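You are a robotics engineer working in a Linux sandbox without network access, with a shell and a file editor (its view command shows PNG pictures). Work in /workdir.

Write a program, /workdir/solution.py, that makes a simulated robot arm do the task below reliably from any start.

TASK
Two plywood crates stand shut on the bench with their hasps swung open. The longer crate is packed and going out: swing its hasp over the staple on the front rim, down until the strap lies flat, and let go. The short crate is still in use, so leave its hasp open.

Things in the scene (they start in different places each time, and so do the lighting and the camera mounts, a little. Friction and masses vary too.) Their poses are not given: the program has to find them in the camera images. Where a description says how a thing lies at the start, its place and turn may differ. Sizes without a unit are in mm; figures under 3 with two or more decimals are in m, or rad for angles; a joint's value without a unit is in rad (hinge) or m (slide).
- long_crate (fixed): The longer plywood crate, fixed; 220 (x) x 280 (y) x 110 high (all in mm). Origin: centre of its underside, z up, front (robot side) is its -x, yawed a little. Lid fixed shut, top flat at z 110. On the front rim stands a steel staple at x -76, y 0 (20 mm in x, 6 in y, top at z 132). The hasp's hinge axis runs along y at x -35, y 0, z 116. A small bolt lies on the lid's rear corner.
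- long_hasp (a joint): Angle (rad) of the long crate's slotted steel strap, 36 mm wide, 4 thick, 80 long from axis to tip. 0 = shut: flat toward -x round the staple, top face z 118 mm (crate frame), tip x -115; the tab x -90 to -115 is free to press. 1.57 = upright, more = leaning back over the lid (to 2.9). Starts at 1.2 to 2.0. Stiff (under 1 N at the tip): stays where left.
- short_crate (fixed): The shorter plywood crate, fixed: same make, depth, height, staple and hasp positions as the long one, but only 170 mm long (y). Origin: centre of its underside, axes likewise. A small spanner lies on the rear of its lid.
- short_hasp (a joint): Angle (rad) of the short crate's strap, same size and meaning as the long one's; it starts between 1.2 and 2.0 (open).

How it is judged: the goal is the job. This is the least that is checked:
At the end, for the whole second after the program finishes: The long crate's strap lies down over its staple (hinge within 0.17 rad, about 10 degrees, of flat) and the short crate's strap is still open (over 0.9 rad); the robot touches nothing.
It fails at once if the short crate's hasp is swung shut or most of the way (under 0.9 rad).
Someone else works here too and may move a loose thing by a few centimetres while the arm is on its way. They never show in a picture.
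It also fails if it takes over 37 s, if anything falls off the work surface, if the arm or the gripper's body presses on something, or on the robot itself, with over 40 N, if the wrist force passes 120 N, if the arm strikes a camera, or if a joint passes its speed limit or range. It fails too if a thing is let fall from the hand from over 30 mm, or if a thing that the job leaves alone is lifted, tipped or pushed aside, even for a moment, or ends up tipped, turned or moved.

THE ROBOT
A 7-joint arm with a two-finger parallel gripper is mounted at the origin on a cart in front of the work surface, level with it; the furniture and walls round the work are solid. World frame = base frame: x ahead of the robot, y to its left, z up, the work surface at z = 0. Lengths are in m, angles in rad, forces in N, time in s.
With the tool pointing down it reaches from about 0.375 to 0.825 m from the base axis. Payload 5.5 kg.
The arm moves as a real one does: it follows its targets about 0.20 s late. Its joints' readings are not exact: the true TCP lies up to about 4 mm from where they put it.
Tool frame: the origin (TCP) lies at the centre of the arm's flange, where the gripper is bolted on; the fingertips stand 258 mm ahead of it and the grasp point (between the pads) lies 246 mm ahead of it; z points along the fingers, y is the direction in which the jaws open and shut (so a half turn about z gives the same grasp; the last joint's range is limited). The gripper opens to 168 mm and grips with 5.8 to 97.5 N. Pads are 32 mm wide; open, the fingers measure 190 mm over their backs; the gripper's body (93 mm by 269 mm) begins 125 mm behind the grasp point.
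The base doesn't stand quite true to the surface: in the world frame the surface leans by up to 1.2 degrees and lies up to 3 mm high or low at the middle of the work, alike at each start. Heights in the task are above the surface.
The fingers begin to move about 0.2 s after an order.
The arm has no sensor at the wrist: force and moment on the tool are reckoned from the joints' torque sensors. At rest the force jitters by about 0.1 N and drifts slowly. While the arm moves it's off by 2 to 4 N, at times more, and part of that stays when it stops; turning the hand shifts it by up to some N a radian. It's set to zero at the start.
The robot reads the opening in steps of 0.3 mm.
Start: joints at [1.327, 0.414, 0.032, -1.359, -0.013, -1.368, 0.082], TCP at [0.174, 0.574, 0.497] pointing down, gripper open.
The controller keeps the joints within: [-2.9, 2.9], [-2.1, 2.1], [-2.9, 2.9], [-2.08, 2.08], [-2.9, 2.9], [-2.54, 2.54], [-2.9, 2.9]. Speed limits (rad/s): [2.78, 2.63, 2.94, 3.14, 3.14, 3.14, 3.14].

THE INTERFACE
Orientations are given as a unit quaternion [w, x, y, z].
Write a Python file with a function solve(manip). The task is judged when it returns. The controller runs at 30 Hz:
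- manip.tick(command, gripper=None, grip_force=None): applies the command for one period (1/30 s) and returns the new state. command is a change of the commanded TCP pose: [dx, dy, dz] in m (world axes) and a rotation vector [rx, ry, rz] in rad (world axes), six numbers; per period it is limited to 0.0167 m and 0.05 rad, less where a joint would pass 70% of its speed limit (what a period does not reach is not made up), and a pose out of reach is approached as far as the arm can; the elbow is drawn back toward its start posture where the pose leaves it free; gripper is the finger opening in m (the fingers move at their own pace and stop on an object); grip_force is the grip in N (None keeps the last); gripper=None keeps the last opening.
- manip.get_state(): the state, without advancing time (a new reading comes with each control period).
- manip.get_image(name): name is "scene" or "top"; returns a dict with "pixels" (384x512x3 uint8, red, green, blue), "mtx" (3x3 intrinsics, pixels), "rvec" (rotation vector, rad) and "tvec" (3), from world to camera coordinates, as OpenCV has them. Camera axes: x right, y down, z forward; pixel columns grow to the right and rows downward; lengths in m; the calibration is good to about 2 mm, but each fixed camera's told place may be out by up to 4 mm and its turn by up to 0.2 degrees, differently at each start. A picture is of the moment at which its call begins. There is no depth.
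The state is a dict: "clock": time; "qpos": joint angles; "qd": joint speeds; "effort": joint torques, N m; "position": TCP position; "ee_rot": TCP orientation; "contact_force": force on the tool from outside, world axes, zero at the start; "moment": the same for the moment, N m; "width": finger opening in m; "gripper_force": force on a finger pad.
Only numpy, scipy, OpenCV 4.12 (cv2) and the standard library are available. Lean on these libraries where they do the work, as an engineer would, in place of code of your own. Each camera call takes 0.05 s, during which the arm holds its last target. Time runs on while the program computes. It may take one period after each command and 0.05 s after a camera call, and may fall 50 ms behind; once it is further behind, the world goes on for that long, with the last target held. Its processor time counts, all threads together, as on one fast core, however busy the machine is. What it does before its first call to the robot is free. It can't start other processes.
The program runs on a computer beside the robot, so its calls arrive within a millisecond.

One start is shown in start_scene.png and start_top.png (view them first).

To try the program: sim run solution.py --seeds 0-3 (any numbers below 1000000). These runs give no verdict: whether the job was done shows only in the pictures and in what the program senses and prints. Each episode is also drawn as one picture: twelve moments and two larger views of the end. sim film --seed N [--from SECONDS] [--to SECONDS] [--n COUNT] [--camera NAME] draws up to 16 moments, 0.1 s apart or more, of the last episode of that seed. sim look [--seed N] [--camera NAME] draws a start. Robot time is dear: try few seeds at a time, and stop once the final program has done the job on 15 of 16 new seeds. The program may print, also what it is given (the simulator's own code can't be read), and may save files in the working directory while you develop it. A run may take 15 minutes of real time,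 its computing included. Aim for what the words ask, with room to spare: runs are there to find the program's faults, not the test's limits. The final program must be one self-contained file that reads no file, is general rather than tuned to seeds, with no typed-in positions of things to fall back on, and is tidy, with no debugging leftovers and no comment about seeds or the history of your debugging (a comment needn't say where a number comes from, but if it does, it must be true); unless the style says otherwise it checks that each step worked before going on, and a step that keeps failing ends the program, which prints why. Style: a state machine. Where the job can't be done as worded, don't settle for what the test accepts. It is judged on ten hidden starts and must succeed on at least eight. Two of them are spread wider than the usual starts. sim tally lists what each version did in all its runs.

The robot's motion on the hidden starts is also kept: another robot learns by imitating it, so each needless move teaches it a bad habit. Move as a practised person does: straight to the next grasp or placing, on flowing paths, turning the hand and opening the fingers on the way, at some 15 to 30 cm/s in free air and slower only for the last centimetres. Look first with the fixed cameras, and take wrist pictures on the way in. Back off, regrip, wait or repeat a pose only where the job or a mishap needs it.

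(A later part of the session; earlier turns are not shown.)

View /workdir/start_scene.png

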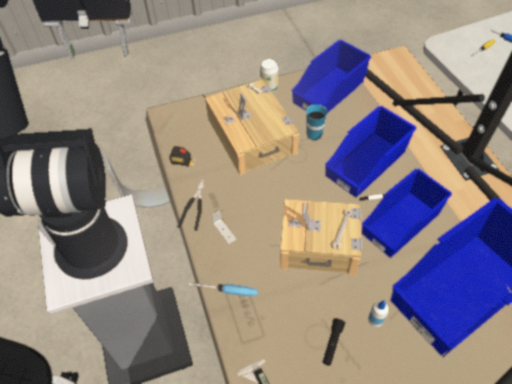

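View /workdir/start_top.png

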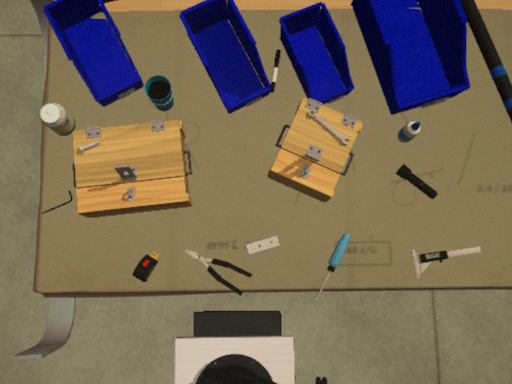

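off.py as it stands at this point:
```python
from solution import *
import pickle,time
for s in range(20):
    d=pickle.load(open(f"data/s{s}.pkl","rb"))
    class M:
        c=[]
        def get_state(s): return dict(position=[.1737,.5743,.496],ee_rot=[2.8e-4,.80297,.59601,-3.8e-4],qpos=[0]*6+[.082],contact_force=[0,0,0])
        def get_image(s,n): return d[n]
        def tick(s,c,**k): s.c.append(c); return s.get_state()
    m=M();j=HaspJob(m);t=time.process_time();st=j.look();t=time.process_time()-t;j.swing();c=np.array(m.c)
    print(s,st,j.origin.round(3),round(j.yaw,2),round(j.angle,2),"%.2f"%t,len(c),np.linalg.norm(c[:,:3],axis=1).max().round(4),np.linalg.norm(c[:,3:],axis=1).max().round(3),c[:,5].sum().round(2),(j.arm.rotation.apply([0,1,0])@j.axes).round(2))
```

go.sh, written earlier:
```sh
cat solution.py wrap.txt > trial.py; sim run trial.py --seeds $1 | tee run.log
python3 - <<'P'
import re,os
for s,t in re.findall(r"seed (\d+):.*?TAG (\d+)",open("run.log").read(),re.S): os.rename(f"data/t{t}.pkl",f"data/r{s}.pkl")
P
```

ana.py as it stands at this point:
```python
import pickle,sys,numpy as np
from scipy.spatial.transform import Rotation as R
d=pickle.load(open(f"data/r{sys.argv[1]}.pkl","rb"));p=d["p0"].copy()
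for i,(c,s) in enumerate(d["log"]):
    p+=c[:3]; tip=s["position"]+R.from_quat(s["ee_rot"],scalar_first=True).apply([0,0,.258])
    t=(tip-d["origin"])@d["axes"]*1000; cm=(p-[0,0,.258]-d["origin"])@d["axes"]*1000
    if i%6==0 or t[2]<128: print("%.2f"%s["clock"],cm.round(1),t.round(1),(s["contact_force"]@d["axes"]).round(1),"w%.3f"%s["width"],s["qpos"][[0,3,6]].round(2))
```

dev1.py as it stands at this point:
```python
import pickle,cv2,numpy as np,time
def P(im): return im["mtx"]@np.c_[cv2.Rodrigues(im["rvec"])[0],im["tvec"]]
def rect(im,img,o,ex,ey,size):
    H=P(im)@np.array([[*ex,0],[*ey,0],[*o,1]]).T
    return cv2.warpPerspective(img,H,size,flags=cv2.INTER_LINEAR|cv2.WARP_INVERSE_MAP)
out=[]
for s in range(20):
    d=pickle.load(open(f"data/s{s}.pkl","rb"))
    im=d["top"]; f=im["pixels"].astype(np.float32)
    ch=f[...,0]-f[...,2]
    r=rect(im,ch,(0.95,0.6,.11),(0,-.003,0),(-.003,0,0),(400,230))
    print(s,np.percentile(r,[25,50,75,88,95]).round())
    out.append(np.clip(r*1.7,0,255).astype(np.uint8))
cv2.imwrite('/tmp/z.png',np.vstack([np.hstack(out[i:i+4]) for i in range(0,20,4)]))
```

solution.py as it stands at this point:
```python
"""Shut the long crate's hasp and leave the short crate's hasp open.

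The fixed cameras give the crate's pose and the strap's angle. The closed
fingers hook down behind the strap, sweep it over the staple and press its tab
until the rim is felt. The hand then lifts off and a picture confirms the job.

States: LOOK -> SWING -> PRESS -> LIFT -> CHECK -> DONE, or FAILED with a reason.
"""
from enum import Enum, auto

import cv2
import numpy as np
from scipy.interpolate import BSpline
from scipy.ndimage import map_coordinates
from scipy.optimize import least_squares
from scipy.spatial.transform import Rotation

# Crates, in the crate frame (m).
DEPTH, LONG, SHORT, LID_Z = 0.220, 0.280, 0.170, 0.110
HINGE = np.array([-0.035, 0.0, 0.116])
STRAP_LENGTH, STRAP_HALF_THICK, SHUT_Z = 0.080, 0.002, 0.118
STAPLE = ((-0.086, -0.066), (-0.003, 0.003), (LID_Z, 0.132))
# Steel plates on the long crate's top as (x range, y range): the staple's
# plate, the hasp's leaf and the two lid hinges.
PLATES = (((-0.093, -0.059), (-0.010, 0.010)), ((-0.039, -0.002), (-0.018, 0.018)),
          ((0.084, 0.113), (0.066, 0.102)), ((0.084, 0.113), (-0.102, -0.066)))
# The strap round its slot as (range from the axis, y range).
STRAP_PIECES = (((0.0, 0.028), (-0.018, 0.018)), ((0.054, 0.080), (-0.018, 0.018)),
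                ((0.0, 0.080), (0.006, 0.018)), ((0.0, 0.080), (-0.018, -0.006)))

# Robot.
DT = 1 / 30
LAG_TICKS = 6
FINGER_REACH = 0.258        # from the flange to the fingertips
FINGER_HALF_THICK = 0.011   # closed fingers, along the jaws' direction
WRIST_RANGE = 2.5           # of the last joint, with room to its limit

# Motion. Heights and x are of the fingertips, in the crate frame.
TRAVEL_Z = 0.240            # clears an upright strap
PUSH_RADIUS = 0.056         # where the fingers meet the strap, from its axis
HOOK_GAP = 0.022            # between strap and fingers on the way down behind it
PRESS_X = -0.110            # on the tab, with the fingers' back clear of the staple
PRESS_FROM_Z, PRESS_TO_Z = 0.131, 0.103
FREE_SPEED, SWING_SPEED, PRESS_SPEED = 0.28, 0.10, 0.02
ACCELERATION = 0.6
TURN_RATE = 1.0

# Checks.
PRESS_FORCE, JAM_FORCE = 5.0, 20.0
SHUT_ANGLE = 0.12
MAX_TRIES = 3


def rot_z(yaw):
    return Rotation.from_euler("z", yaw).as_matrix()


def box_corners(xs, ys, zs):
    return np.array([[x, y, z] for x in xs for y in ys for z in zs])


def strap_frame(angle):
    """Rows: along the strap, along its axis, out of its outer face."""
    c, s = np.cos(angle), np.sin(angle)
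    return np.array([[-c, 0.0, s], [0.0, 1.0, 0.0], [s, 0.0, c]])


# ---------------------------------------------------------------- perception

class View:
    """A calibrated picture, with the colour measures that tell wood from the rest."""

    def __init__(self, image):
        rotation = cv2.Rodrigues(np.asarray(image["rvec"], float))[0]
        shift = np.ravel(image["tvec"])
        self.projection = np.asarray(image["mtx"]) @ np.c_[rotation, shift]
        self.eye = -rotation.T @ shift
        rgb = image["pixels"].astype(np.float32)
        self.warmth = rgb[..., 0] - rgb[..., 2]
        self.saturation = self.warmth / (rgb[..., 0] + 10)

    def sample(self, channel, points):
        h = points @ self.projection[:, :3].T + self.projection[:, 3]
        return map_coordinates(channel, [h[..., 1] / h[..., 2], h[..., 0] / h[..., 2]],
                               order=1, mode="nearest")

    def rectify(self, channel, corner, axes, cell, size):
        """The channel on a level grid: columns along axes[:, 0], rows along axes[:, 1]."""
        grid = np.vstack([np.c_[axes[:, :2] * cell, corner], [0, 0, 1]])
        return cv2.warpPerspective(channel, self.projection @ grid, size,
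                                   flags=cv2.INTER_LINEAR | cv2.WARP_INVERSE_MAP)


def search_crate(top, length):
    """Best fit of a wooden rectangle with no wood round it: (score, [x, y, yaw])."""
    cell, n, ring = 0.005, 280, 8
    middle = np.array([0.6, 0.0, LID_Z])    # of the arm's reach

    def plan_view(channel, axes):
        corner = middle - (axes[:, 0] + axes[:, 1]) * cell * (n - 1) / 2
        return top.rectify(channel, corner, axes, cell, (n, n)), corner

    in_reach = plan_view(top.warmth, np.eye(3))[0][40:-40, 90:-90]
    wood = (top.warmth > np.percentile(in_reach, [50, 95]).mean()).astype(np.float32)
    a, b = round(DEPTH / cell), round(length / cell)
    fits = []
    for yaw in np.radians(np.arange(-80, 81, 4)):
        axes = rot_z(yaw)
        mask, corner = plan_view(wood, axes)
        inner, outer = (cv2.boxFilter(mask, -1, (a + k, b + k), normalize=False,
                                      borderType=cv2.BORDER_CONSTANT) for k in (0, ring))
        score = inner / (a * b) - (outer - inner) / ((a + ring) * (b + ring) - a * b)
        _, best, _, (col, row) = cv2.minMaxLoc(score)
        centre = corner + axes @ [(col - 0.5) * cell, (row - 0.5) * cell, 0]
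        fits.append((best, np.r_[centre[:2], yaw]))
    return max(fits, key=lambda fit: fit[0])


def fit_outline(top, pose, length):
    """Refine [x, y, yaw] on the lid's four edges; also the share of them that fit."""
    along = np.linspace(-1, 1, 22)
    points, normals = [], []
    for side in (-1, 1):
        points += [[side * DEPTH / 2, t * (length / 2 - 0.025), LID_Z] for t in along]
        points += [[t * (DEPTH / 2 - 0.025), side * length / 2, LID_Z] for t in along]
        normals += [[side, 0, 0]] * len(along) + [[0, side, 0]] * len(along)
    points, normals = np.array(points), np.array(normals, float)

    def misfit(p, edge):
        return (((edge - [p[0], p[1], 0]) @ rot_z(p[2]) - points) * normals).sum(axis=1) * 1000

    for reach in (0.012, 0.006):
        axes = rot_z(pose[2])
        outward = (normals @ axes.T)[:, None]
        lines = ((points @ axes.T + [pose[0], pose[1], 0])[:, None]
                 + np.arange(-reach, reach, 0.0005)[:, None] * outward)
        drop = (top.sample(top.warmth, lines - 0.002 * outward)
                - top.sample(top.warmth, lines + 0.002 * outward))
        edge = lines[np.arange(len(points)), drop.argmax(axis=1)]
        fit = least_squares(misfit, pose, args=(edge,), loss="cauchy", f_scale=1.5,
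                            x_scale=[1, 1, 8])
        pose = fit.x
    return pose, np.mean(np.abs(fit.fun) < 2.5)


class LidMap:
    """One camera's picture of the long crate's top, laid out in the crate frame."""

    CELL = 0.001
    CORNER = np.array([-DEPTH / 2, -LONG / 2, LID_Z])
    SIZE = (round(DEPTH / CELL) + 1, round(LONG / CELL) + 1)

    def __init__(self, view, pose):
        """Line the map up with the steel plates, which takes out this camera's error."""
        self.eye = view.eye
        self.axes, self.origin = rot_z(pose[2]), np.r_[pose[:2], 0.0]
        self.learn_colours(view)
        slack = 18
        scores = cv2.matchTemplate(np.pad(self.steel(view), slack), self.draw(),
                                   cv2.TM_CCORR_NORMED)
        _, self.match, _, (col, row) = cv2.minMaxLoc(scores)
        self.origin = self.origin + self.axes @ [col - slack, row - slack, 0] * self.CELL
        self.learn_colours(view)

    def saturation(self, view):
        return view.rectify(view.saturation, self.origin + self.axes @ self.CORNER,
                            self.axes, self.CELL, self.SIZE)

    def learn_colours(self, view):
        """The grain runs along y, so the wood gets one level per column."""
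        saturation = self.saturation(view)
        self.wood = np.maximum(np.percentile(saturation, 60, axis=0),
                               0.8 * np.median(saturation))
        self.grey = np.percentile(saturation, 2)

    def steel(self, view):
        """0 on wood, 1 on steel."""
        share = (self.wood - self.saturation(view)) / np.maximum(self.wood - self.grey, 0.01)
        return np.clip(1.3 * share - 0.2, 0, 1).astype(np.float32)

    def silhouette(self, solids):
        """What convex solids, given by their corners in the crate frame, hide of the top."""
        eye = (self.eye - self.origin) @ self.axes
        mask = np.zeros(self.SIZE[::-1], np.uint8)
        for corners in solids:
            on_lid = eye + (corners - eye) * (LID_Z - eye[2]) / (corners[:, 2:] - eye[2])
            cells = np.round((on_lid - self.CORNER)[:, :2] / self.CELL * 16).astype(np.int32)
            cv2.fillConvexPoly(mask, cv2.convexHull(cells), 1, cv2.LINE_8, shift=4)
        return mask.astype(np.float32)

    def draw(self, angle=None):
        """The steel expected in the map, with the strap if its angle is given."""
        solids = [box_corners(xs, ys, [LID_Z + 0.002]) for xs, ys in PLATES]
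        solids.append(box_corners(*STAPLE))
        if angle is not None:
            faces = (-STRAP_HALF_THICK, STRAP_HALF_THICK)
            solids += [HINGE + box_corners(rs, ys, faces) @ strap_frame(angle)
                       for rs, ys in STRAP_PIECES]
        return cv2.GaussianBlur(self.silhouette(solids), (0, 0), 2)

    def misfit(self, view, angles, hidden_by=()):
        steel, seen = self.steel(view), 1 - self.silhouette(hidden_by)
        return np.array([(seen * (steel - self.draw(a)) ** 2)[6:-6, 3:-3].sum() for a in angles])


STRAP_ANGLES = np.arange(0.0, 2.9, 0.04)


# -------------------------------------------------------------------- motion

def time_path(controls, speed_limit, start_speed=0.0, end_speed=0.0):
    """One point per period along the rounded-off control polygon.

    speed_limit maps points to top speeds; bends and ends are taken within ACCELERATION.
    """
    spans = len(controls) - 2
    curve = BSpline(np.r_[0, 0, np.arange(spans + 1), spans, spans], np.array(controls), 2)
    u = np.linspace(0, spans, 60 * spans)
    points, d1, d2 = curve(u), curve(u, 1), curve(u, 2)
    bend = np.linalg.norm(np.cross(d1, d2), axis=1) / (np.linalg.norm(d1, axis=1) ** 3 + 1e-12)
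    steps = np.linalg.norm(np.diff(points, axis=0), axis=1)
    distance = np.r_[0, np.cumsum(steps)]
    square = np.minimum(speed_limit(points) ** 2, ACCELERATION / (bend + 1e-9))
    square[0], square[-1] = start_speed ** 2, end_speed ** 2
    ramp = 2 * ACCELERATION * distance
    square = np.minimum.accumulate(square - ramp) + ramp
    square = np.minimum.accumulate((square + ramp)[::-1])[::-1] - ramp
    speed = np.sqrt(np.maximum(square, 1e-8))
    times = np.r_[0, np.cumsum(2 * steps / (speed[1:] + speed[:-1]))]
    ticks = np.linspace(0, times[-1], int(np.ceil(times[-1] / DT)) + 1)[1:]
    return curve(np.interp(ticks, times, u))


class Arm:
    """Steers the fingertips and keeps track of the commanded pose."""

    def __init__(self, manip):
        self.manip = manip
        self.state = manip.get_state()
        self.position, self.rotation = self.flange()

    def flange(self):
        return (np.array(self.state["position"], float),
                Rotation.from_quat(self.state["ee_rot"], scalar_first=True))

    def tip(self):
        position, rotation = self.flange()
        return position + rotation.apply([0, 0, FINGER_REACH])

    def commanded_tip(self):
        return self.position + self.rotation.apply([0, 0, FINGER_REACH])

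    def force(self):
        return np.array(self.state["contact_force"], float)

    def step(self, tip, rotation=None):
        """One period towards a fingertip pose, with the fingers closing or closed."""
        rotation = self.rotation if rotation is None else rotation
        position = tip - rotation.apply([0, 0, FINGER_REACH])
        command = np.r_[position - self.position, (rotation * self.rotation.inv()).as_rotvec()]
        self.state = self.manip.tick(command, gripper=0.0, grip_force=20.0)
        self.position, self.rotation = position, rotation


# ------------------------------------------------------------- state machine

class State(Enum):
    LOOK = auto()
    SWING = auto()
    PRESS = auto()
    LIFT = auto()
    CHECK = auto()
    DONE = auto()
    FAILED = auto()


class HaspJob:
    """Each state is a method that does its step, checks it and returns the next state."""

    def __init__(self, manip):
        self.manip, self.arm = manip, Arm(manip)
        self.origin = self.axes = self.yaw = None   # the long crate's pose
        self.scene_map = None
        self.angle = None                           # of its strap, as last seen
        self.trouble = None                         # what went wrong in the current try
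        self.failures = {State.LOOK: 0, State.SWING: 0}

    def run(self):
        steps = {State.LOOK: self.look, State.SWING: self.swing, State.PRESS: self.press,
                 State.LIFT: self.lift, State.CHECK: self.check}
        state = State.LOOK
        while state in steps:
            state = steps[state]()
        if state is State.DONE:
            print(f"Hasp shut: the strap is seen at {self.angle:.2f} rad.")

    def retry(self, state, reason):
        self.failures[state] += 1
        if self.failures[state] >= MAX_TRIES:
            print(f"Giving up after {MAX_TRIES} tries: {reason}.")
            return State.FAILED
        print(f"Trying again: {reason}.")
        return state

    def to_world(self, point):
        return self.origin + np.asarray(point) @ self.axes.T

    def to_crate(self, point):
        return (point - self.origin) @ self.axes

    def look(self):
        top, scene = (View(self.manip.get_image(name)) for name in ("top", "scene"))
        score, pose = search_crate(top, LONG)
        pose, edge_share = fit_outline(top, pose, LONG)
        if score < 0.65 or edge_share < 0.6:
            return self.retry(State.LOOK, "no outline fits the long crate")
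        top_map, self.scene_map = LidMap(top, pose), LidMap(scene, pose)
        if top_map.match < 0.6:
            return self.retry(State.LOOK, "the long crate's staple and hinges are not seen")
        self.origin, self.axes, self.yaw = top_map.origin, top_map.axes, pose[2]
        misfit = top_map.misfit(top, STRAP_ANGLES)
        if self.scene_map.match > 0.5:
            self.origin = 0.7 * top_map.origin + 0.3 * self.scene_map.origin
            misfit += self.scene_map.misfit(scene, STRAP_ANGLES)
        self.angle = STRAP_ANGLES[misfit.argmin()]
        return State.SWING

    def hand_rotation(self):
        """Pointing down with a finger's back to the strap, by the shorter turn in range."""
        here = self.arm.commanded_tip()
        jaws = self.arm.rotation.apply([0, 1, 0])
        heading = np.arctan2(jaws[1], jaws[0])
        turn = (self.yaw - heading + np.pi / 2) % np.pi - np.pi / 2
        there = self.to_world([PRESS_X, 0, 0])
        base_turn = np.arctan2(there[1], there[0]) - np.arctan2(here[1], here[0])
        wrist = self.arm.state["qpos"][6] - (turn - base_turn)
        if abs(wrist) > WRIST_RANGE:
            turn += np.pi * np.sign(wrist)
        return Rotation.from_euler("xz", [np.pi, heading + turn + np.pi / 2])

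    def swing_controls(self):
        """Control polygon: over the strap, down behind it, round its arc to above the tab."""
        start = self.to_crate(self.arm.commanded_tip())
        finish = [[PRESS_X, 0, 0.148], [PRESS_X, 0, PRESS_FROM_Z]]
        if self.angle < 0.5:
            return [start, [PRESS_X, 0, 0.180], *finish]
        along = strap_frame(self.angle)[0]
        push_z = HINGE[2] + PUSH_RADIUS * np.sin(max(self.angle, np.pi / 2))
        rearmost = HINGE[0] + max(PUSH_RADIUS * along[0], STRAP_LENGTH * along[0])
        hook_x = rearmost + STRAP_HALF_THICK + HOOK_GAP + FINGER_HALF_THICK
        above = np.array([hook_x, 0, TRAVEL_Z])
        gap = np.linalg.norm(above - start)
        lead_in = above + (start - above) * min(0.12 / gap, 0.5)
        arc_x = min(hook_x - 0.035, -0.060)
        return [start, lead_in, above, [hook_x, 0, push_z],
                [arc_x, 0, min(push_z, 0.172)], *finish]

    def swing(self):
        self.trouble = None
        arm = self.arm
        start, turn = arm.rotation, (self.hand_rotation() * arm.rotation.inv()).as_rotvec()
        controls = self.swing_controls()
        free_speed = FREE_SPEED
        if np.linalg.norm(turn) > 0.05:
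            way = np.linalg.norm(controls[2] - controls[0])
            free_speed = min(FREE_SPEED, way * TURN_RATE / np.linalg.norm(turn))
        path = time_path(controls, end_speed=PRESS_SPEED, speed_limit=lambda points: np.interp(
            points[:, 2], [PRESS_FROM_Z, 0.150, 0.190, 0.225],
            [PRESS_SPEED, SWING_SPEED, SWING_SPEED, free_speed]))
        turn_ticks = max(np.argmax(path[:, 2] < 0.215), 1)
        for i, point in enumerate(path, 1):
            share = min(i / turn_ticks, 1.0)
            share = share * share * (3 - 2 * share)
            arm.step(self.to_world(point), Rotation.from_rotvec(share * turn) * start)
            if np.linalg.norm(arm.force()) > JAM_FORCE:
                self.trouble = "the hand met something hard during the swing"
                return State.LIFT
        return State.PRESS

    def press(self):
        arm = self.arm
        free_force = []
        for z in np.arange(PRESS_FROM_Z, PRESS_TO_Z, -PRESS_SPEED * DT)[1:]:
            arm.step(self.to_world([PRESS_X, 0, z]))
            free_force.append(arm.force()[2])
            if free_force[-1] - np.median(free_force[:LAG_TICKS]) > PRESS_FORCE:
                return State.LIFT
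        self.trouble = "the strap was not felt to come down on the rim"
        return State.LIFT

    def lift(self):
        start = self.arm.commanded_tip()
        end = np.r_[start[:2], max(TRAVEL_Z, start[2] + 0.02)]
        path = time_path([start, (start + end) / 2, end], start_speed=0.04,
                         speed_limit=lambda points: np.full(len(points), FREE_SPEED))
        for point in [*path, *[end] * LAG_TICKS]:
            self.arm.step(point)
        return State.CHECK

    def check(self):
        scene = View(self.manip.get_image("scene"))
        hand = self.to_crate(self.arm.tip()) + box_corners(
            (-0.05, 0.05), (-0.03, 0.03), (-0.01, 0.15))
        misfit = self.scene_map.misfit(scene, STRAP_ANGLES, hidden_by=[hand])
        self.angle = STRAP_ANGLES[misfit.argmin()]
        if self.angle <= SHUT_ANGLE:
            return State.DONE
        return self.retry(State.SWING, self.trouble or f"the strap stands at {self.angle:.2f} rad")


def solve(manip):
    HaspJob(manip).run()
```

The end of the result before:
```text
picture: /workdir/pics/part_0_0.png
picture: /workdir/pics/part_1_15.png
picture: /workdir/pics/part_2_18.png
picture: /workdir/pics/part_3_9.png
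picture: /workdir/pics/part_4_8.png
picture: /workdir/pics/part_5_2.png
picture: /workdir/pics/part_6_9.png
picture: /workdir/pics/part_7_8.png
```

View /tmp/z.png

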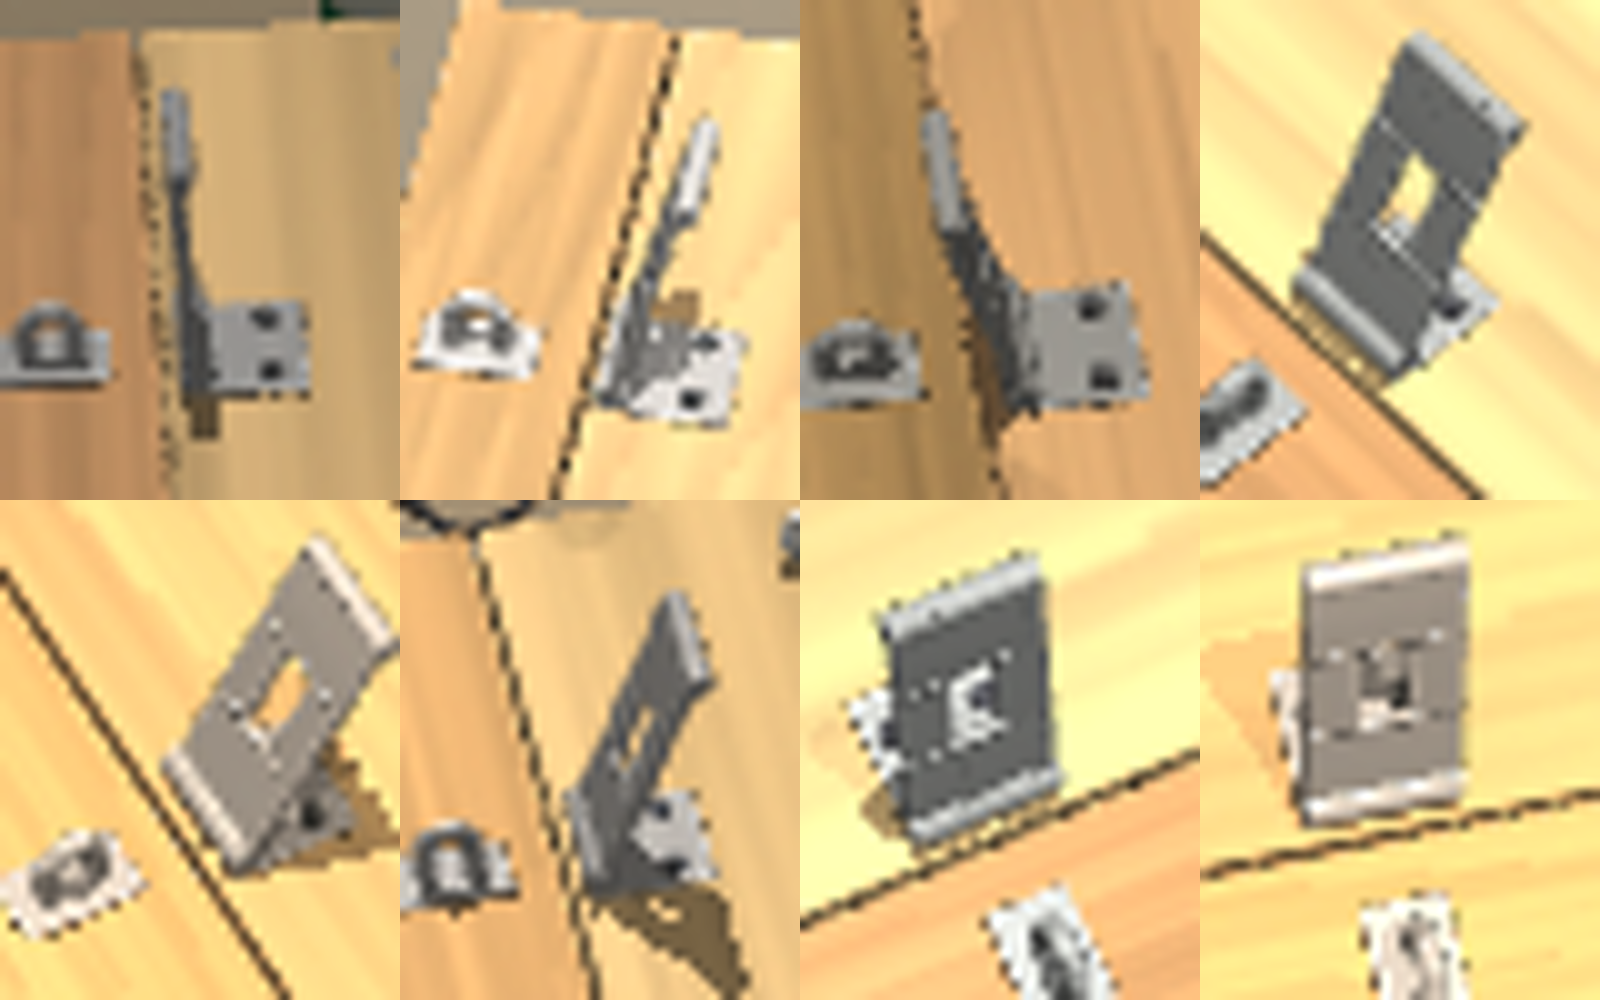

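```bash
cd /workdir; python3 - <<'E'
s=open("solution.py").read()
def rep(a,b):
    global s
    assert s.count(a)==1,a
    s=s.replace(a,b)
def between(a,b,new):
    global s
    i=s.index(a);j=s.index(b,i);s=s[:i]+new+s[j:]
between('The fixed cameras give','States:','''The fixed cameras give the crate's pose and the strap's angle. The fingers, a
little apart so that they bear on the strap's two sides and pass either side of
the staple, hook down behind the strap and sweep it round until its stop is
felt. They keep a fixed distance from the hinge, because sliding outward would
catch them on the rolled lip at the strap's tip. The hand then lifts off and a
picture confirms the job.

''')
rep("STRAP_LENGTH, STRAP_HALF_THICK, SHUT_Z = 0.080, 0.002, 0.118","STRAP_LENGTH, STRAP_HALF_THICK = 0.080, 0.002")
between("# The strap round its slot","# Robot.",'''# The strap as (range from the axis, y range, half thickness): four pieces round
# the slot, and the lip.
STRAP_PIECES = (((0.0, 0.028), (-0.018, 0.018), 0.002), ((0.054, 0.080), (-0.018, 0.018), 0.002),
                ((0.0, 0.080), (0.006, 0.018), 0.002), ((0.0, 0.080), (-0.018, -0.006), 0.002),
                ((0.075, 0.080), (-0.018, 0.018), 0.003))

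''')
rep('''            faces = (-STRAP_HALF_THICK, STRAP_HALF_THICK)
            solids += [HINGE + box_corners(rs, ys, faces) @ strap_frame(angle)
                       for rs, ys in STRAP_PIECES]''','''            solids += [HINGE + box_corners(rs, ys, (-half, half)) @ strap_frame(angle)
                       for rs, ys, half in STRAP_PIECES]''')
between("FINGER_HALF_THICK =","# Checks.",'''FINGER_HALF_WIDTH = 0.016
OPENING = 0.026             # narrower than the strap, much wider than the staple
WRIST_RANGE = 2.5           # of the last joint, with room to its limit

# Motion. Places are those of the middle of the fingertips, in the crate frame.
TRAVEL_Z = 0.240            # clears an upright strap
PUSH_RADIUS = 0.056         # from the hinge to the fingers' leading edge
HOOK_GAP = 0.020            # between strap and fingers on the way down behind it
ARC_END_X = HINGE[0] - PUSH_RADIUS + FINGER_HALF_WIDTH
TAB_X = -0.115              # on the tab alone, for a strap that is nearly down
PRESS_FROM_Z, PRESS_TO_Z = 0.134, 0.103
LIFT_TO = np.array([-0.075, 0.030, 0.250])  # out of the scene camera's line of sight
FREE_SPEED, SWING_SPEED, PRESS_SPEED = 0.28, 0.10, 0.02
ACCELERATION = 0.6
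TURN_RATE = 1.1

''')
rep("SHUT_ANGLE = 0.12","SHUT_ANGLE, NEARLY_DOWN_ANGLE = 0.12, 0.4")
rep("with the fingers closing or closed","with the fingers set to their opening")
rep("gripper=0.0,","gripper=OPENING,")
between("    def hand_rotation","    def check(",'''    def hand_turn(self):
        """The turn to pointing down with the jaws along the hinge, sparing the last joint."""
        here, there = self.arm.commanded_tip(), self.to_world(HINGE)
        base_turn = np.arctan2(there[1], there[0]) - np.arctan2(here[1], here[0])
        across = self.arm.rotation.apply([1, 0, 0])
        heading = np.arctan2(across[1], across[0]) + base_turn
        heading += (self.yaw - heading + np.pi / 2) % np.pi - np.pi / 2
        goal = Rotation.from_euler("xz", [np.pi, heading])
        return (goal * self.arm.rotation.inv()).as_rotvec()

    def swing_controls(self):
        """Control polygon: over the strap, down behind it and round its arc."""
        start = self.to_crate(self.arm.commanded_tip())
        if self.angle < NEARLY_DOWN_ANGLE:
            return [start, [TAB_X, 0, 0.180], [TAB_X, 0, 0.160], [TAB_X, 0, PRESS_FROM_Z]]
        lean = strap_frame(self.angle)[0, 0]
        rearmost = HINGE[0] + max(PUSH_RADIUS * lean, STRAP_LENGTH * lean) + STRAP_HALF_THICK
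        hook_x = rearmost + HOOK_GAP + FINGER_HALF_WIDTH
        push_z = HINGE[2] + PUSH_RADIUS * np.sin(max(self.angle, np.pi / 2))
        above = np.array([hook_x, 0, TRAVEL_Z])
        lead_in = above + (start - above) * min(0.12 / np.linalg.norm(start - above), 0.5)
        arc = [HINGE + [PUSH_RADIUS, 0, STRAP_HALF_THICK] @ strap_frame(a)
               + [FINGER_HALF_WIDTH, 0, 0] for a in (1.4, 1.0, 0.6)]
        arc = [point for point in arc if point[0] < hook_x - 0.015]
        return [start, lead_in, above, [hook_x, 0, push_z], *arc,
                [ARC_END_X, 0, PRESS_FROM_Z + 0.004], [ARC_END_X, 0, PRESS_FROM_Z]]

    def swing(self):
        """One flowing move from wherever the hand is to just above the shut strap."""
        arm, self.trouble = self.arm, None
        start, turn, controls = arm.rotation, self.hand_turn(), self.swing_controls()
        way = np.linalg.norm(controls[2] - controls[0])
        free_speed = min(FREE_SPEED, way * TURN_RATE / max(np.linalg.norm(turn), 0.01))
        path = time_path(controls, end_speed=PRESS_SPEED, speed_limit=lambda points: np.interp(
            points[:, 2], [PRESS_FROM_Z, 0.150, 0.190, 0.225],
            [PRESS_SPEED, SWING_SPEED, SWING_SPEED, free_speed]))
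        covered = np.linalg.norm((path - controls[0])[:, :2], axis=1)
        shares = np.maximum.accumulate(np.minimum(covered / (0.99 * covered.max()), 1))
        for i, (point, share) in enumerate(zip(path, shares)):
            arm.step(self.to_world(point), Rotation.from_rotvec(share * turn) * start)
            if np.linalg.norm(arm.force()) > JAM_FORCE:
                for passed in path[i::-1][:3 * LAG_TICKS]:
                    arm.step(self.to_world(passed))
                self.trouble = "the hand met something hard during the swing"
                return State.LIFT
        return State.PRESS

    def press(self):
        """Carry on down until the strap's stop is felt."""
        arm = self.arm
        x, y, _ = self.to_crate(arm.commanded_tip())
        forces = []
        for z in np.arange(PRESS_FROM_Z, PRESS_TO_Z, -PRESS_SPEED * DT)[1:]:
            arm.step(self.to_world([x, y, z]))
            forces.append(arm.force()[2])
            if forces[-1] - np.median(forces[:LAG_TICKS]) > PRESS_FORCE:
                return State.LIFT
        self.trouble = "the strap was not felt to reach its stop"
        return State.LIFT

    def lift(self):
        """Straight up off the strap, then a little aside."""
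        start = self.to_crate(self.arm.commanded_tip())
        path = time_path([start, [start[0], start[1], LIFT_TO[2] - 0.02], LIFT_TO],
                         start_speed=0.04, speed_limit=lambda points: FREE_SPEED)
        for point in [*path, *[LIFT_TO] * LAG_TICKS]:
            self.arm.step(self.to_world(point))
        return State.CHECK

''')
rep("(-0.05, 0.05), (-0.03, 0.03), (-0.01, 0.15))","(-0.025, 0.025), (-0.04, 0.04), (-0.01, 0.15))")
rep("WRIST_RANGE = 2.5           # of the last joint, with room to its limit\n","")
open("solution.py","w").write(s)
E
python3 off.py; python3 - <<'E'
from solution import *
class A:
    def commanded_tip(s): return np.array([-.3,.5,.238])
j=HaspJob.__new__(HaspJob);j.arm=A();j.origin=np.zeros(3);j.axes=np.eye(3)
for a in(1.2,1.6,2.0):
    j.angle=a;p=time_path(j.swing_controls(),lambda p:.1,end_speed=.02);p=p[p[:,2]<.2]
    e=p-HINGE-[.016,0,0];print(a,[(int(np.degrees(np.arctan2(z,-x))),int(1000*np.hypot(x,z))) for x,_,z in e[::2]])
E
```

```text
0 State.SWING [0.632 0.238 0.   ] -0.23 1.52 0.11 116 0.0093 0.025 -1.51 [-0. -1.  0.]
1 State.SWING [ 0.634 -0.193  0.   ] 0.35 1.72 0.11 154 0.0093 0.01 -0.92 [ 0. -1.  0.]
2 State.SWING [0.547 0.201 0.   ] -0.05 1.92 0.11 121 0.0093 0.023 -1.33 [ 0. -1.  0.]
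3 State.SWING [ 0.603 -0.266  0.   ] -0.19 1.68 0.10 159 0.0093 0.015 -1.47 [-0. -1.  0.]
4 State.SWING [0.61  0.159 0.   ] 0.5 1.28 0.10 114 0.0093 0.012 -0.78 [ 0. -1.  0.]
5 State.SWING [0.589 0.198 0.   ] 0.21 1.52 0.10 115 0.0093 0.018 -1.07 [ 0. -1.  0.]
6 State.SWING [0.572 0.219 0.   ] -0.08 1.64 0.10 114 0.0093 0.024 -1.35 [ 0. -1.  0.]
7 State.SWING [ 0.602 -0.172  0.   ] -0.04 1.6 0.10 148 0.0093 0.014 -1.32 [-0. -1.  0.]
8 State.SWING [ 0.632 -0.172  0.   ] 0.18 2.0 0.10 159 0.0094 0.012 -1.1 [-0. -1.  0.]
9 State.SWING [ 0.631 -0.148  0.   ] 0.42 1.92 0.10 154 0.0094 0.009 -0.86 [-0. -1.  0.]
10 State.SWING [0.588 0.224 0.   ] 0.23 1.48 0.10 112 0.0093 0.018 -1.05 [ 0. -1.  0.]
11 State.SWING [0.544 0.123 0.   ] -0.13 1.68 0.10 120 0.0093 0.022 -1.41 [-0. -1.  0.]
12 State.SWING [0.566 0.231 0.   ] 0.36 1.36 0.10 109 0.0093 0.017 -0.91 [ 0. -1.  0.]
13 State.SWING [0.537 0.192 0.   ] 0.14 1.48 0.10 111 0.0093 0.02 -1.13 [-0. -1.  0.]
14 State.SWING [ 0.655 -0.101  0.   ] 0.37 1.24 0.10 138 0.0093 0.01 -0.91 [-0. -1.  0.]
15 State.SWING [0.587 0.174 0.   ] -0.47 1.84 0.10 124 0.0093 0.027 -1.74 [-0. -1.  0.]
16 State.SWING [0.603 0.216 0.   ] -0.45 1.72 0.10 119 0.0093 0.028 -1.73 [ 0. -1.  0.]
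17 State.SWING [0.57 0.27 0.  ] 0.05 1.88 0.11 117 0.0093 0.022 -1.23 [-0. -1.  0.]
18 State.SWING [ 0.593 -0.113  0.   ] -0.16 1.32 0.11 139 0.0093 0.017 -1.43 [-0. -1.  0.]
19 State.SWING [ 0.611 -0.186  0.   ] 0.12 1.64 0.10 150 0.0094 0.012 -1.15 [-0. -1.  0.]
1.2 [(91, 83), (90, 77), (90, 70), (88, 64), (85, 58), (80, 54), (73, 53), (66, 54), (59, 54), (52, 54), (45, 54), (38, 55), (31, 56), (25, 58), (20, 59), (17, 58)]
1.6 [(106, 85), (107, 78), (107, 72), (107, 65), (104, 60), (100, 56), (94, 55), (87, 55), (80, 54), (73, 54), (66, 54), (59, 54), (52, 54), (45, 54), (38, 55), (31, 56), (25, 58), (20, 59), (17, 58)]
2.0 [(123, 99), (125, 93), (127, 87), (127, 81), (127, 74), (125, 68), (122, 63), (117, 59), (111, 57), (104, 55), (97, 54), (90, 54), (83, 54), (76, 54), (69, 54), (62, 54), (55, 54), (48, 54), (41, 55), (35, 56), (28, 57), (22, 59), (18, 59)]
```

```bash
cd /workdir; sed -i 's/PUSH_RADIUS = 0.056/PUSH_RADIUS = 0.053/' solution.py; sed -i 's/"w%.3f"%s\["width"\]/"w%.3f"%s["width"],"g%.1f"%s["gripper_force"]/; 1a np.set_printoptions(suppress=True)' ana.py; bash go.sh 1; python3 ana.py 1 | tail -55
```

```text
seed 1: ran (8.65 s, 0.07 s of it while the program computed)
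  peaks (forces smoothed over 0.04 s; joint_speed as a share of its limit): {'wrist_N': 58.18, 'joint_speed': 0.22}
  printed:
    Hasp shut: the strap is seen at 0.00 rad.
    TAG 51879271
seed 1 drawn, picture: /workdir/pics/film_25_1.png
1 run
0.20 [-166.5  876.7  238. ] [-167.2  879.4  238. ] [-0.1 -0.  -0.2] w0.168 g0.0 [ 1.33 -1.36  0.08]
0.40 [-162.9  859.5  238. ] [-167.8  875.8  237.2] [ 0.6  2.4 -0.1] w0.165 g0.0 [ 1.33 -1.37  0.08]
0.60 [-155.6  824.3  238.1] [-163.1  857.3  238. ] [ 1.4  1.8 -1.7] w0.126 g0.0 [ 1.31 -1.4   0.07]
0.80 [-144.5  770.7  238.2] [-154.7  819.2  238.4] [-0.2  1.6 -0.9] w0.082 g0.0 [ 1.29 -1.46  0.05]
1.00 [-133.2  715.9  238.4] [-143.3  766.5  239.4] [-0.7  1.   1. ] w0.038 g0.0 [ 1.25 -1.53  0.02]
1.20 [-121.9  661.2  238.5] [-131.9  712.   239.7] [0.2 1.5 0.9] w0.026 g0.0 [ 1.2  -1.59 -0.02]
1.40 [-110.5  606.4  238.6] [-120.3  657.4  239.5] [ 0.  -0.5 -0.1] w0.026 g0.0 [ 1.14 -1.64 -0.07]
1.60 [-99.2 551.6 238.7] [-109.1  602.7  239.5] [ 0.4  0.5 -0.2] w0.026 g0.0 [ 1.07 -1.67 -0.13]
1.80 [-87.9 496.8 238.9] [-97.9 548.  239.7] [-0.7  2.2 -1.4] w0.026 g0.0 [ 0.99 -1.69 -0.19]
2.00 [-76.5 442.1 239. ] [-87.3 493.2 240.3] [0.6 1.2 1.8] w0.026 g0.0 [ 0.9  -1.69 -0.26]
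2.20 [-65.2 387.3 239.1] [-77.2 438.4 240.2] [ 0.2 -0.1 -0.8] w0.026 g0.0 [ 0.8  -1.68 -0.33]
2.40 [-53.9 332.5 239.2] [-63.8 383.9 240.3] [ 0.8  1.9 -0.7] w0.026 g0.0 [ 0.69 -1.65 -0.41]
2.60 [-42.6 277.8 239.4] [-52.5 329.1 240.6] [-0.7  2.1 -1.5] w0.026 g0.0 [ 0.58 -1.6  -0.48]
2.80 [-31.2 223.  239.5] [-41.6 273.4 241. ] [ 0.1  2.7 -1. ] w0.026 g0.0 [ 0.45 -1.55 -0.54]
3.00 [-19.9 168.2 239.6] [-31.7 216.1 241.9] [-1.5  1.1 -0.9] w0.026 g0.0 [ 0.33 -1.47 -0.59]
3.20 [ -8.6 113.5 239.7] [-20.6 161.6 242.2] [-0.4  1.4  1.3] w0.026 g0.0 [ 0.21 -1.39 -0.62]
3.40 [  2.7  58.7 239.9] [ -9.7 106.6 242.7] [-2.2  1.1  0.9] w0.026 g0.0 [ 0.1  -1.29 -0.64]
3.60 [ 11.5  16.6 232.1] [  2.2  53.6 242.3] [-0.7 -0.3 -0.1] w0.026 g0.0 [-0.01 -1.18 -0.64]
3.80 [ 14.7   0.7 211.6] [  9.6  13.4 232.1] [-0.4  1.9 -0.2] w0.026 g0.0 [-0.09 -1.1  -0.64]
4.00 [ 13.   0. 186.] [ 14.4   0.9 211.3] [-0.7  1.3 -0.2] w0.026 g0.0 [-0.12 -1.1  -0.64]
4.20 [  2.3   0.  170.1] [ 12.6   1.6 186.3] [-1.7 -0.1  0.5] w0.026 g0.0 [-0.13 -1.14 -0.64]
4.40 [-17.4   0.  168.2] [ -0.4   1.6 168.3] [-0.8  0.9 -1.8] w0.026 g0.0 [-0.14 -1.2  -0.65]
4.60 [-37.    0.  164.8] [-18.6  -0.1 168.8] [-1.   1.7  0.8] w0.026 g0.3 [-0.15 -1.26 -0.66]
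4.80 [-54.    0.  154.5] [-37.4  -0.5 165.3] [1.7 2.4 2.2] w0.026 g0.5 [-0.17 -1.32 -0.68]
5.00 [-66.8   0.  142.8] [-54.4  -0.4 154. ] [-1.5  0.3  0.5] w0.026 g0.4 [-0.18 -1.38 -0.7 ]
5.20 [-71.8   0.  135.6] [-66.7   0.  142.8] [0.6 2.1 1.4] w0.026 g0.3 [-0.19 -1.42 -0.71]
5.40 [-72.    0.  131.3] [-71.   -0.1 136.2] [-0.7  0.7  2.8] w0.026 g0.3 [-0.2  -1.44 -0.71]
5.60 [-72.    0.  127.3] [-71.5  -0.1 131.7] [-3.5  2.4  1.4] w0.026 g0.3 [-0.21 -1.45 -0.71]
5.80 [-72.    0.  123.3] [-71.5  -0.1 128. ] [-2.6  0.1  1.9] w0.026 g0.3 [-0.22 -1.46 -0.7 ]
5.83 [-72.    0.  122.7] [-71.5  -0.1 127.4] [-2.3  0.8  1.6] w0.026 g0.3 [-0.22 -1.46 -0.7 ]
5.87 [-72.   0. 122.] [-71.5  -0.1 126.8] [-3.   0.6  1.2] w0.026 g0.3 [-0.22 -1.46 -0.7 ]
5.90 [-72.    0.  121.3] [-71.5  -0.1 126.2] [-3.1  2.   1.4] w0.026 g0.3 [-0.22 -1.46 -0.7 ]
5.93 [-72.    0.  120.7] [-71.5  -0.1 125.6] [-2.8  2.5  1.5] w0.026 g0.3 [-0.22 -1.47 -0.7 ]
5.97 [-72.   0. 120.] [-71.4  -0.2 125.1] [-3.7  2.7  1.8] w0.026 g0.3 [-0.22 -1.47 -0.7 ]
6.00 [-72.    0.  119.3] [-71.4  -0.2 124.5] [-4.9  2.1  1.6] w0.026 g0.3 [-0.22 -1.47 -0.7 ]
6.03 [-72.    0.  118.7] [-71.3  -0.2 124. ] [-3.4  1.5  2. ] w0.026 g0.3 [-0.22 -1.47 -0.7 ]
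6.07 [-72.   0. 118.] [-71.3  -0.2 123.4] [-1.9  1.6  1.4] w0.026 g0.3 [-0.22 -1.47 -0.7 ]
6.10 [-72.    0.  117.3] [-71.3  -0.2 122.8] [-2.3  2.1  1.1] w0.026 g0.3 [-0.22 -1.47 -0.7 ]
6.13 [-72.    0.  116.7] [-71.3  -0.2 122.3] [-3.   2.4  1.4] w0.026 g0.7 [-0.23 -1.47 -0.7 ]
6.17 [-72.   0. 116.] [-71.3  -0.3 121.9] [-4.9  4.9 18.3] w0.026 g9.1 [-0.23 -1.47 -0.7 ]
6.20 [-72.    0.  117.9] [-71.3  -0.4 121.7] [-6.5 10.  35.5] w0.026 g17.8 [-0.23 -1.47 -0.7 ]
6.23 [-72.    0.  119.9] [-71.2  -0.4 121.5] [-8.1 12.8 44.7] w0.026 g22.4 [-0.23 -1.47 -0.7 ]
6.27 [-72.    0.  122.8] [-71.2  -0.4 121.4] [-9.9 15.2 51.5] w0.026 g25.7 [-0.23 -1.47 -0.7 ]
6.30 [-72.    0.1 126.3] [-71.2  -0.5 121.4] [-12.3  18.   56.3] w0.026 g28.2 [-0.23 -1.47 -0.69]
6.33 [-72.    0.1 130.4] [-71.2  -0.6 121.3] [-14.9  21.1  58.3] w0.026 g29.3 [-0.23 -1.47 -0.69]
6.37 [-72.    0.2 135.2] [-71.2  -0.6 121.5] [-13.1  17.2  44.9] w0.026 g22.9 [-0.23 -1.47 -0.69]
6.40 [-72.    0.4 140.6] [-71.3  -0.4 122. ] [-7.9  9.1 18.1] w0.026 g8.9 [-0.23 -1.47 -0.69]
6.43 [-72.1   0.6 146.6] [-71.4  -0.2 122.6] [-1.6  2.7 -1.8] w0.026 g0.0 [-0.23 -1.47 -0.69]
6.47 [-72.1   0.9 153.3] [-72.1   0.4 123.9] [-1.2  0.9 -3.5] w0.026 g0.0 [-0.23 -1.47 -0.69]
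6.50 [-72.1   1.4 160.6] [-72.9   1.2 126.3] [-0.8  0.  -2.5] w0.026 g0.0 [-0.23 -1.47 -0.69]
6.60 [-72.4   3.9 186. ] [-73.5   2.  140.7] [-0.7  0.6 -2.3] w0.026 g0.0 [-0.24 -1.45 -0.69]
6.80 [-73.5  14.8 229.8] [-72.3   4.7 186.8] [ 1.1  0.7 -0.6] w0.026 g0.0 [-0.24 -1.4  -0.67]
7.00 [-74.8  27.7 248.3] [-74.2  12.5 228.1] [ 0.3 -0.7  1.3] w0.026 g0.0 [-0.24 -1.36 -0.65]
7.20 [-75.  30. 250.] [-74.9  25.6 246.7] [-2.2  0.3  0.3] w0.026 g0.0 [-0.22 -1.36 -0.64]
```

View /workdir/pics/film_25_1.png

```bash
cd /workdir; python3 - <<'E'
s=open("solution.py").read()
def rep(a,b):
    global s
    assert s.count(a)==1,a
    s=s.replace(a,b)
rep("0.28, 0.10, 0.02","0.28, 0.10, 0.008")
rep("0.134, 0.103","0.130, 0.105")
rep("PRESS_FORCE, JAM_FORCE = 5.0, 20.0","STOP_FORCE = 2.0            # on a pad; the free strap gives well under 1 N\nJAM_FORCE = 15.0            # at the wrist")
rep('''        forces = []
''','')
rep('''            forces.append(arm.force()[2])
            if forces[-1] - np.median(forces[:LAG_TICKS]) > PRESS_FORCE:
''','''            if arm.state["gripper_force"] > STOP_FORCE or arm.force() > JAM_FORCE:
''')
rep("np.linalg.norm(arm.force()) > JAM","arm.force() > JAM")
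rep('return np.array(self.state["contact_force"], float)','return np.linalg.norm(self.state["contact_force"])')
rep("[PRESS_FROM_Z, 0.150, 0.190, 0.225]","[PRESS_FROM_Z, 0.145, 0.190, 0.225]")
open("solution.py","w").write(s)
E
cat > summ.py <<'E'
import pickle,sys,cv2,numpy as np
from solution import *
np.set_printoptions(suppress=True);o=[]
for n in sys.argv[1:]:
    d=pickle.load(open(f"data/r{n}.pkl","rb"));L=[s for c,s in d["log"]]
    T=np.array([(s["position"]+Rotation.from_quat(s["ee_rot"],scalar_first=True).apply([0,0,.258])-d["origin"])@d["axes"]*1000 for s in L])
    g=np.array([s["gripper_force"] for s in L]);F=np.array([np.linalg.norm(s["contact_force"]) for s in L]);i=np.argmax(g>2);q=np.array([s["qpos"] for s in L])
    v=View(d["imgs"][1][1]);yaw=np.arctan2(d["axes"][1,0],d["axes"][0,0]);m=LidMap(v,np.r_[d["origin"][:2],yaw]);e=View(d["imgs"][-1][1])
    A=np.arange(-.1,.4,.02);hand=T[-1]/1000+box_corners((-0.025, 0.025), (-0.04, 0.04), (-0.01, 0.15));mf=m.misfit(e,A,[hand])
    print(n,d["origin"][:2].round(3),"yaw %.2f"%yaw,"stop",T[i].round(1),"pad before %.1f"%g[:i-2].max(),"F free %.1f peak %.0f"%(F[:i-2].max(),F.max()),"q4 %.2f q7 %.2f"%(q[:,3].min(),abs(q[:,6]).max()),"ang %.2f"%A[mf.argmin()],"t %.1f"%L[-1]["clock"])
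    u=e.projection@np.r_[d["origin"]+d["axes"]@[-.065,0,.14],1];x,y=(u[:2]/u[2]).astype(int)
    o.append(cv2.putText(cv2.resize(d["imgs"][-1][1]["pixels"][y-32:y+32,x-32:x+32,::-1],None,fx=6,fy=6,interpolation=cv2.INTER_CUBIC),n,(5,25),0,.9,(0,0,255),2))
while len(o)%4:o.append(o[0]*0)
cv2.imwrite("/tmp/z.png",np.vstack([np.hstack(o[i:i+4]) for i in range(0,len(o),4)]))
E
bash go.sh 2-5; python3 summ.py 2 3 4 5
```

View /tmp/z.png

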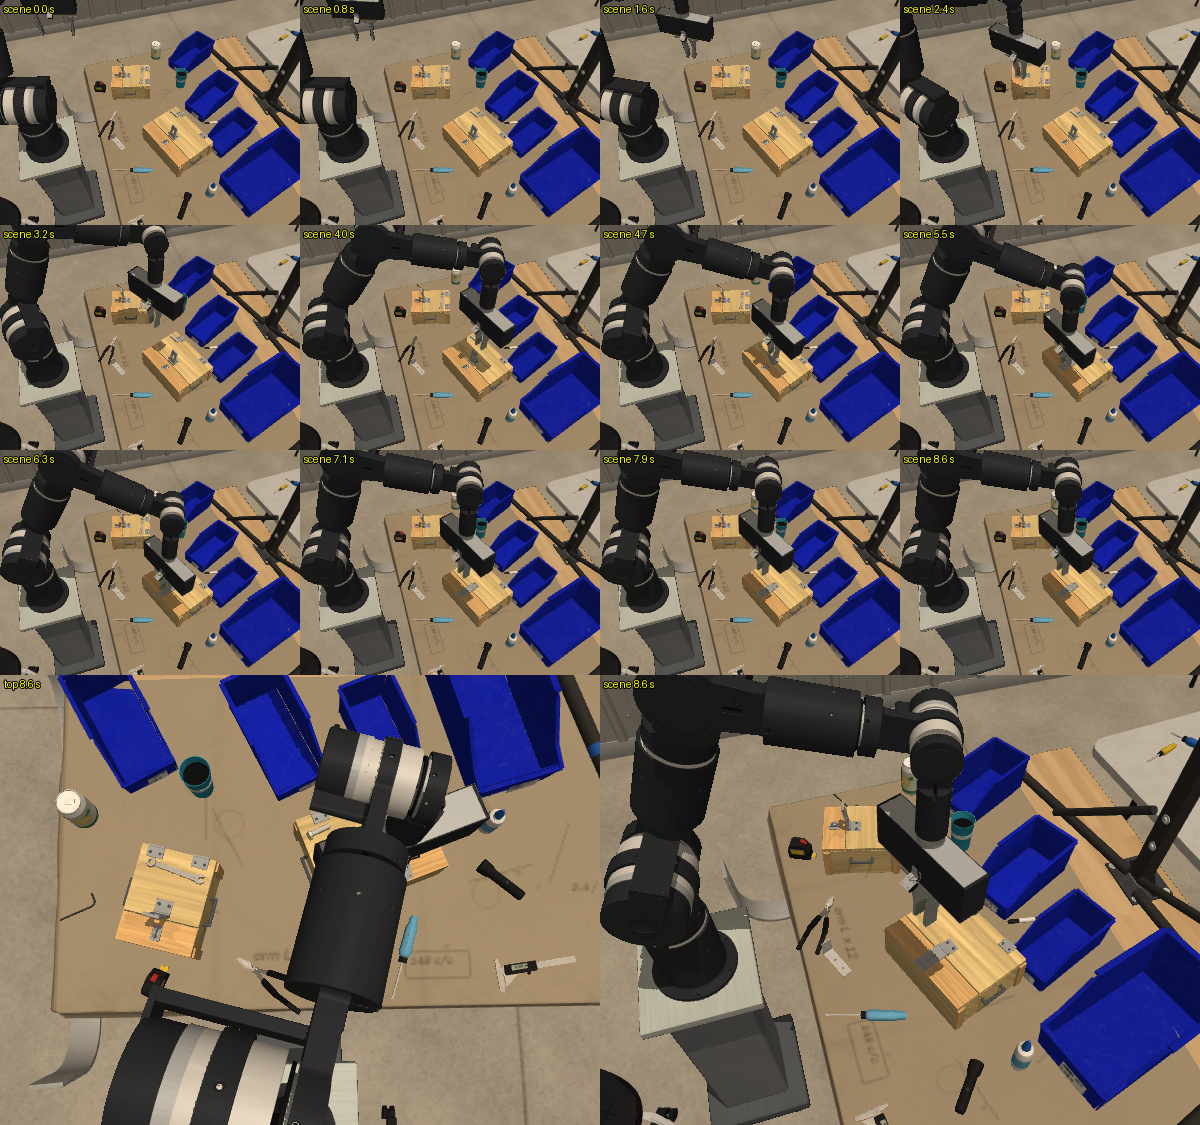

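```text
seed 2: ran (8.55 s, 0.07 s of it while the program computed)
  peaks (forces smoothed over 0.04 s; joint_speed as a share of its limit): {'wrist_N': 27.65, 'joint_speed': 0.18}
  printed:
    Hasp shut: the strap is seen at 0.00 rad.
    TAG 53331992
seed 3: ran (9.32 s, 0.07 s of it while the program computed)
  peaks (forces smoothed over 0.04 s; joint_speed as a share of its limit): {'wrist_N': 13.74, 'joint_speed': 0.24}
  printed:
    Hasp shut: the strap is seen at 0.00 rad.
    TAG 53148138
seed 4: ran (8.05 s, 0.07 s of it while the program computed)
  peaks (forces smoothed over 0.04 s; joint_speed as a share of its limit): {'wrist_N': 17.0, 'joint_speed': 0.18}
  printed:
    Hasp shut: the strap is seen at 0.00 rad.
    TAG 55527676
seed 5: ran (8.18 s, 0.07 s of it while the program computed)
  peaks (forces smoothed over 0.04 s; joint_speed as a share of its limit): {'wrist_N': 19.53, 'joint_speed': 0.18}
  printed:
    Hasp shut: the strap is seen at 0.04 rad.
    TAG 54088464
seed 2 drawn, picture: /workdir/pics/film_29_2.png
seed 3 drawn, picture: /workdir/pics/film_29_3.png
seed 4 drawn, picture: /workdir/pics/film_29_4.png
seed 5 drawn, picture: /workdir/pics/film_29_5.png
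4 run
2 [0.547 0.201] yaw -0.05 stop [-71.5   0.1 118.7] pad before 1.1 F free 5.1 peak 31 q4 -1.73 q7 0.57 ang -0.02 t 7.2
3 [ 0.603 -0.266] yaw -0.19 stop [-71.7   0.  121.7] pad before 0.6 F free 5.9 peak 16 q4 -1.75 q7 0.32 ang -0.04 t 8.0
4 [0.61  0.159] yaw 0.50 stop [-71.7  -0.1 120.2] pad before 0.7 F free 7.1 peak 20 q4 -1.62 q7 0.26 ang -0.02 t 6.7
5 [0.589 0.198] yaw 0.21 stop [-71.6  -0.  119.5] pad before 0.5 F free 6.0 peak 22 q4 -1.64 q7 0.25 ang 0.02 t 6.8
```

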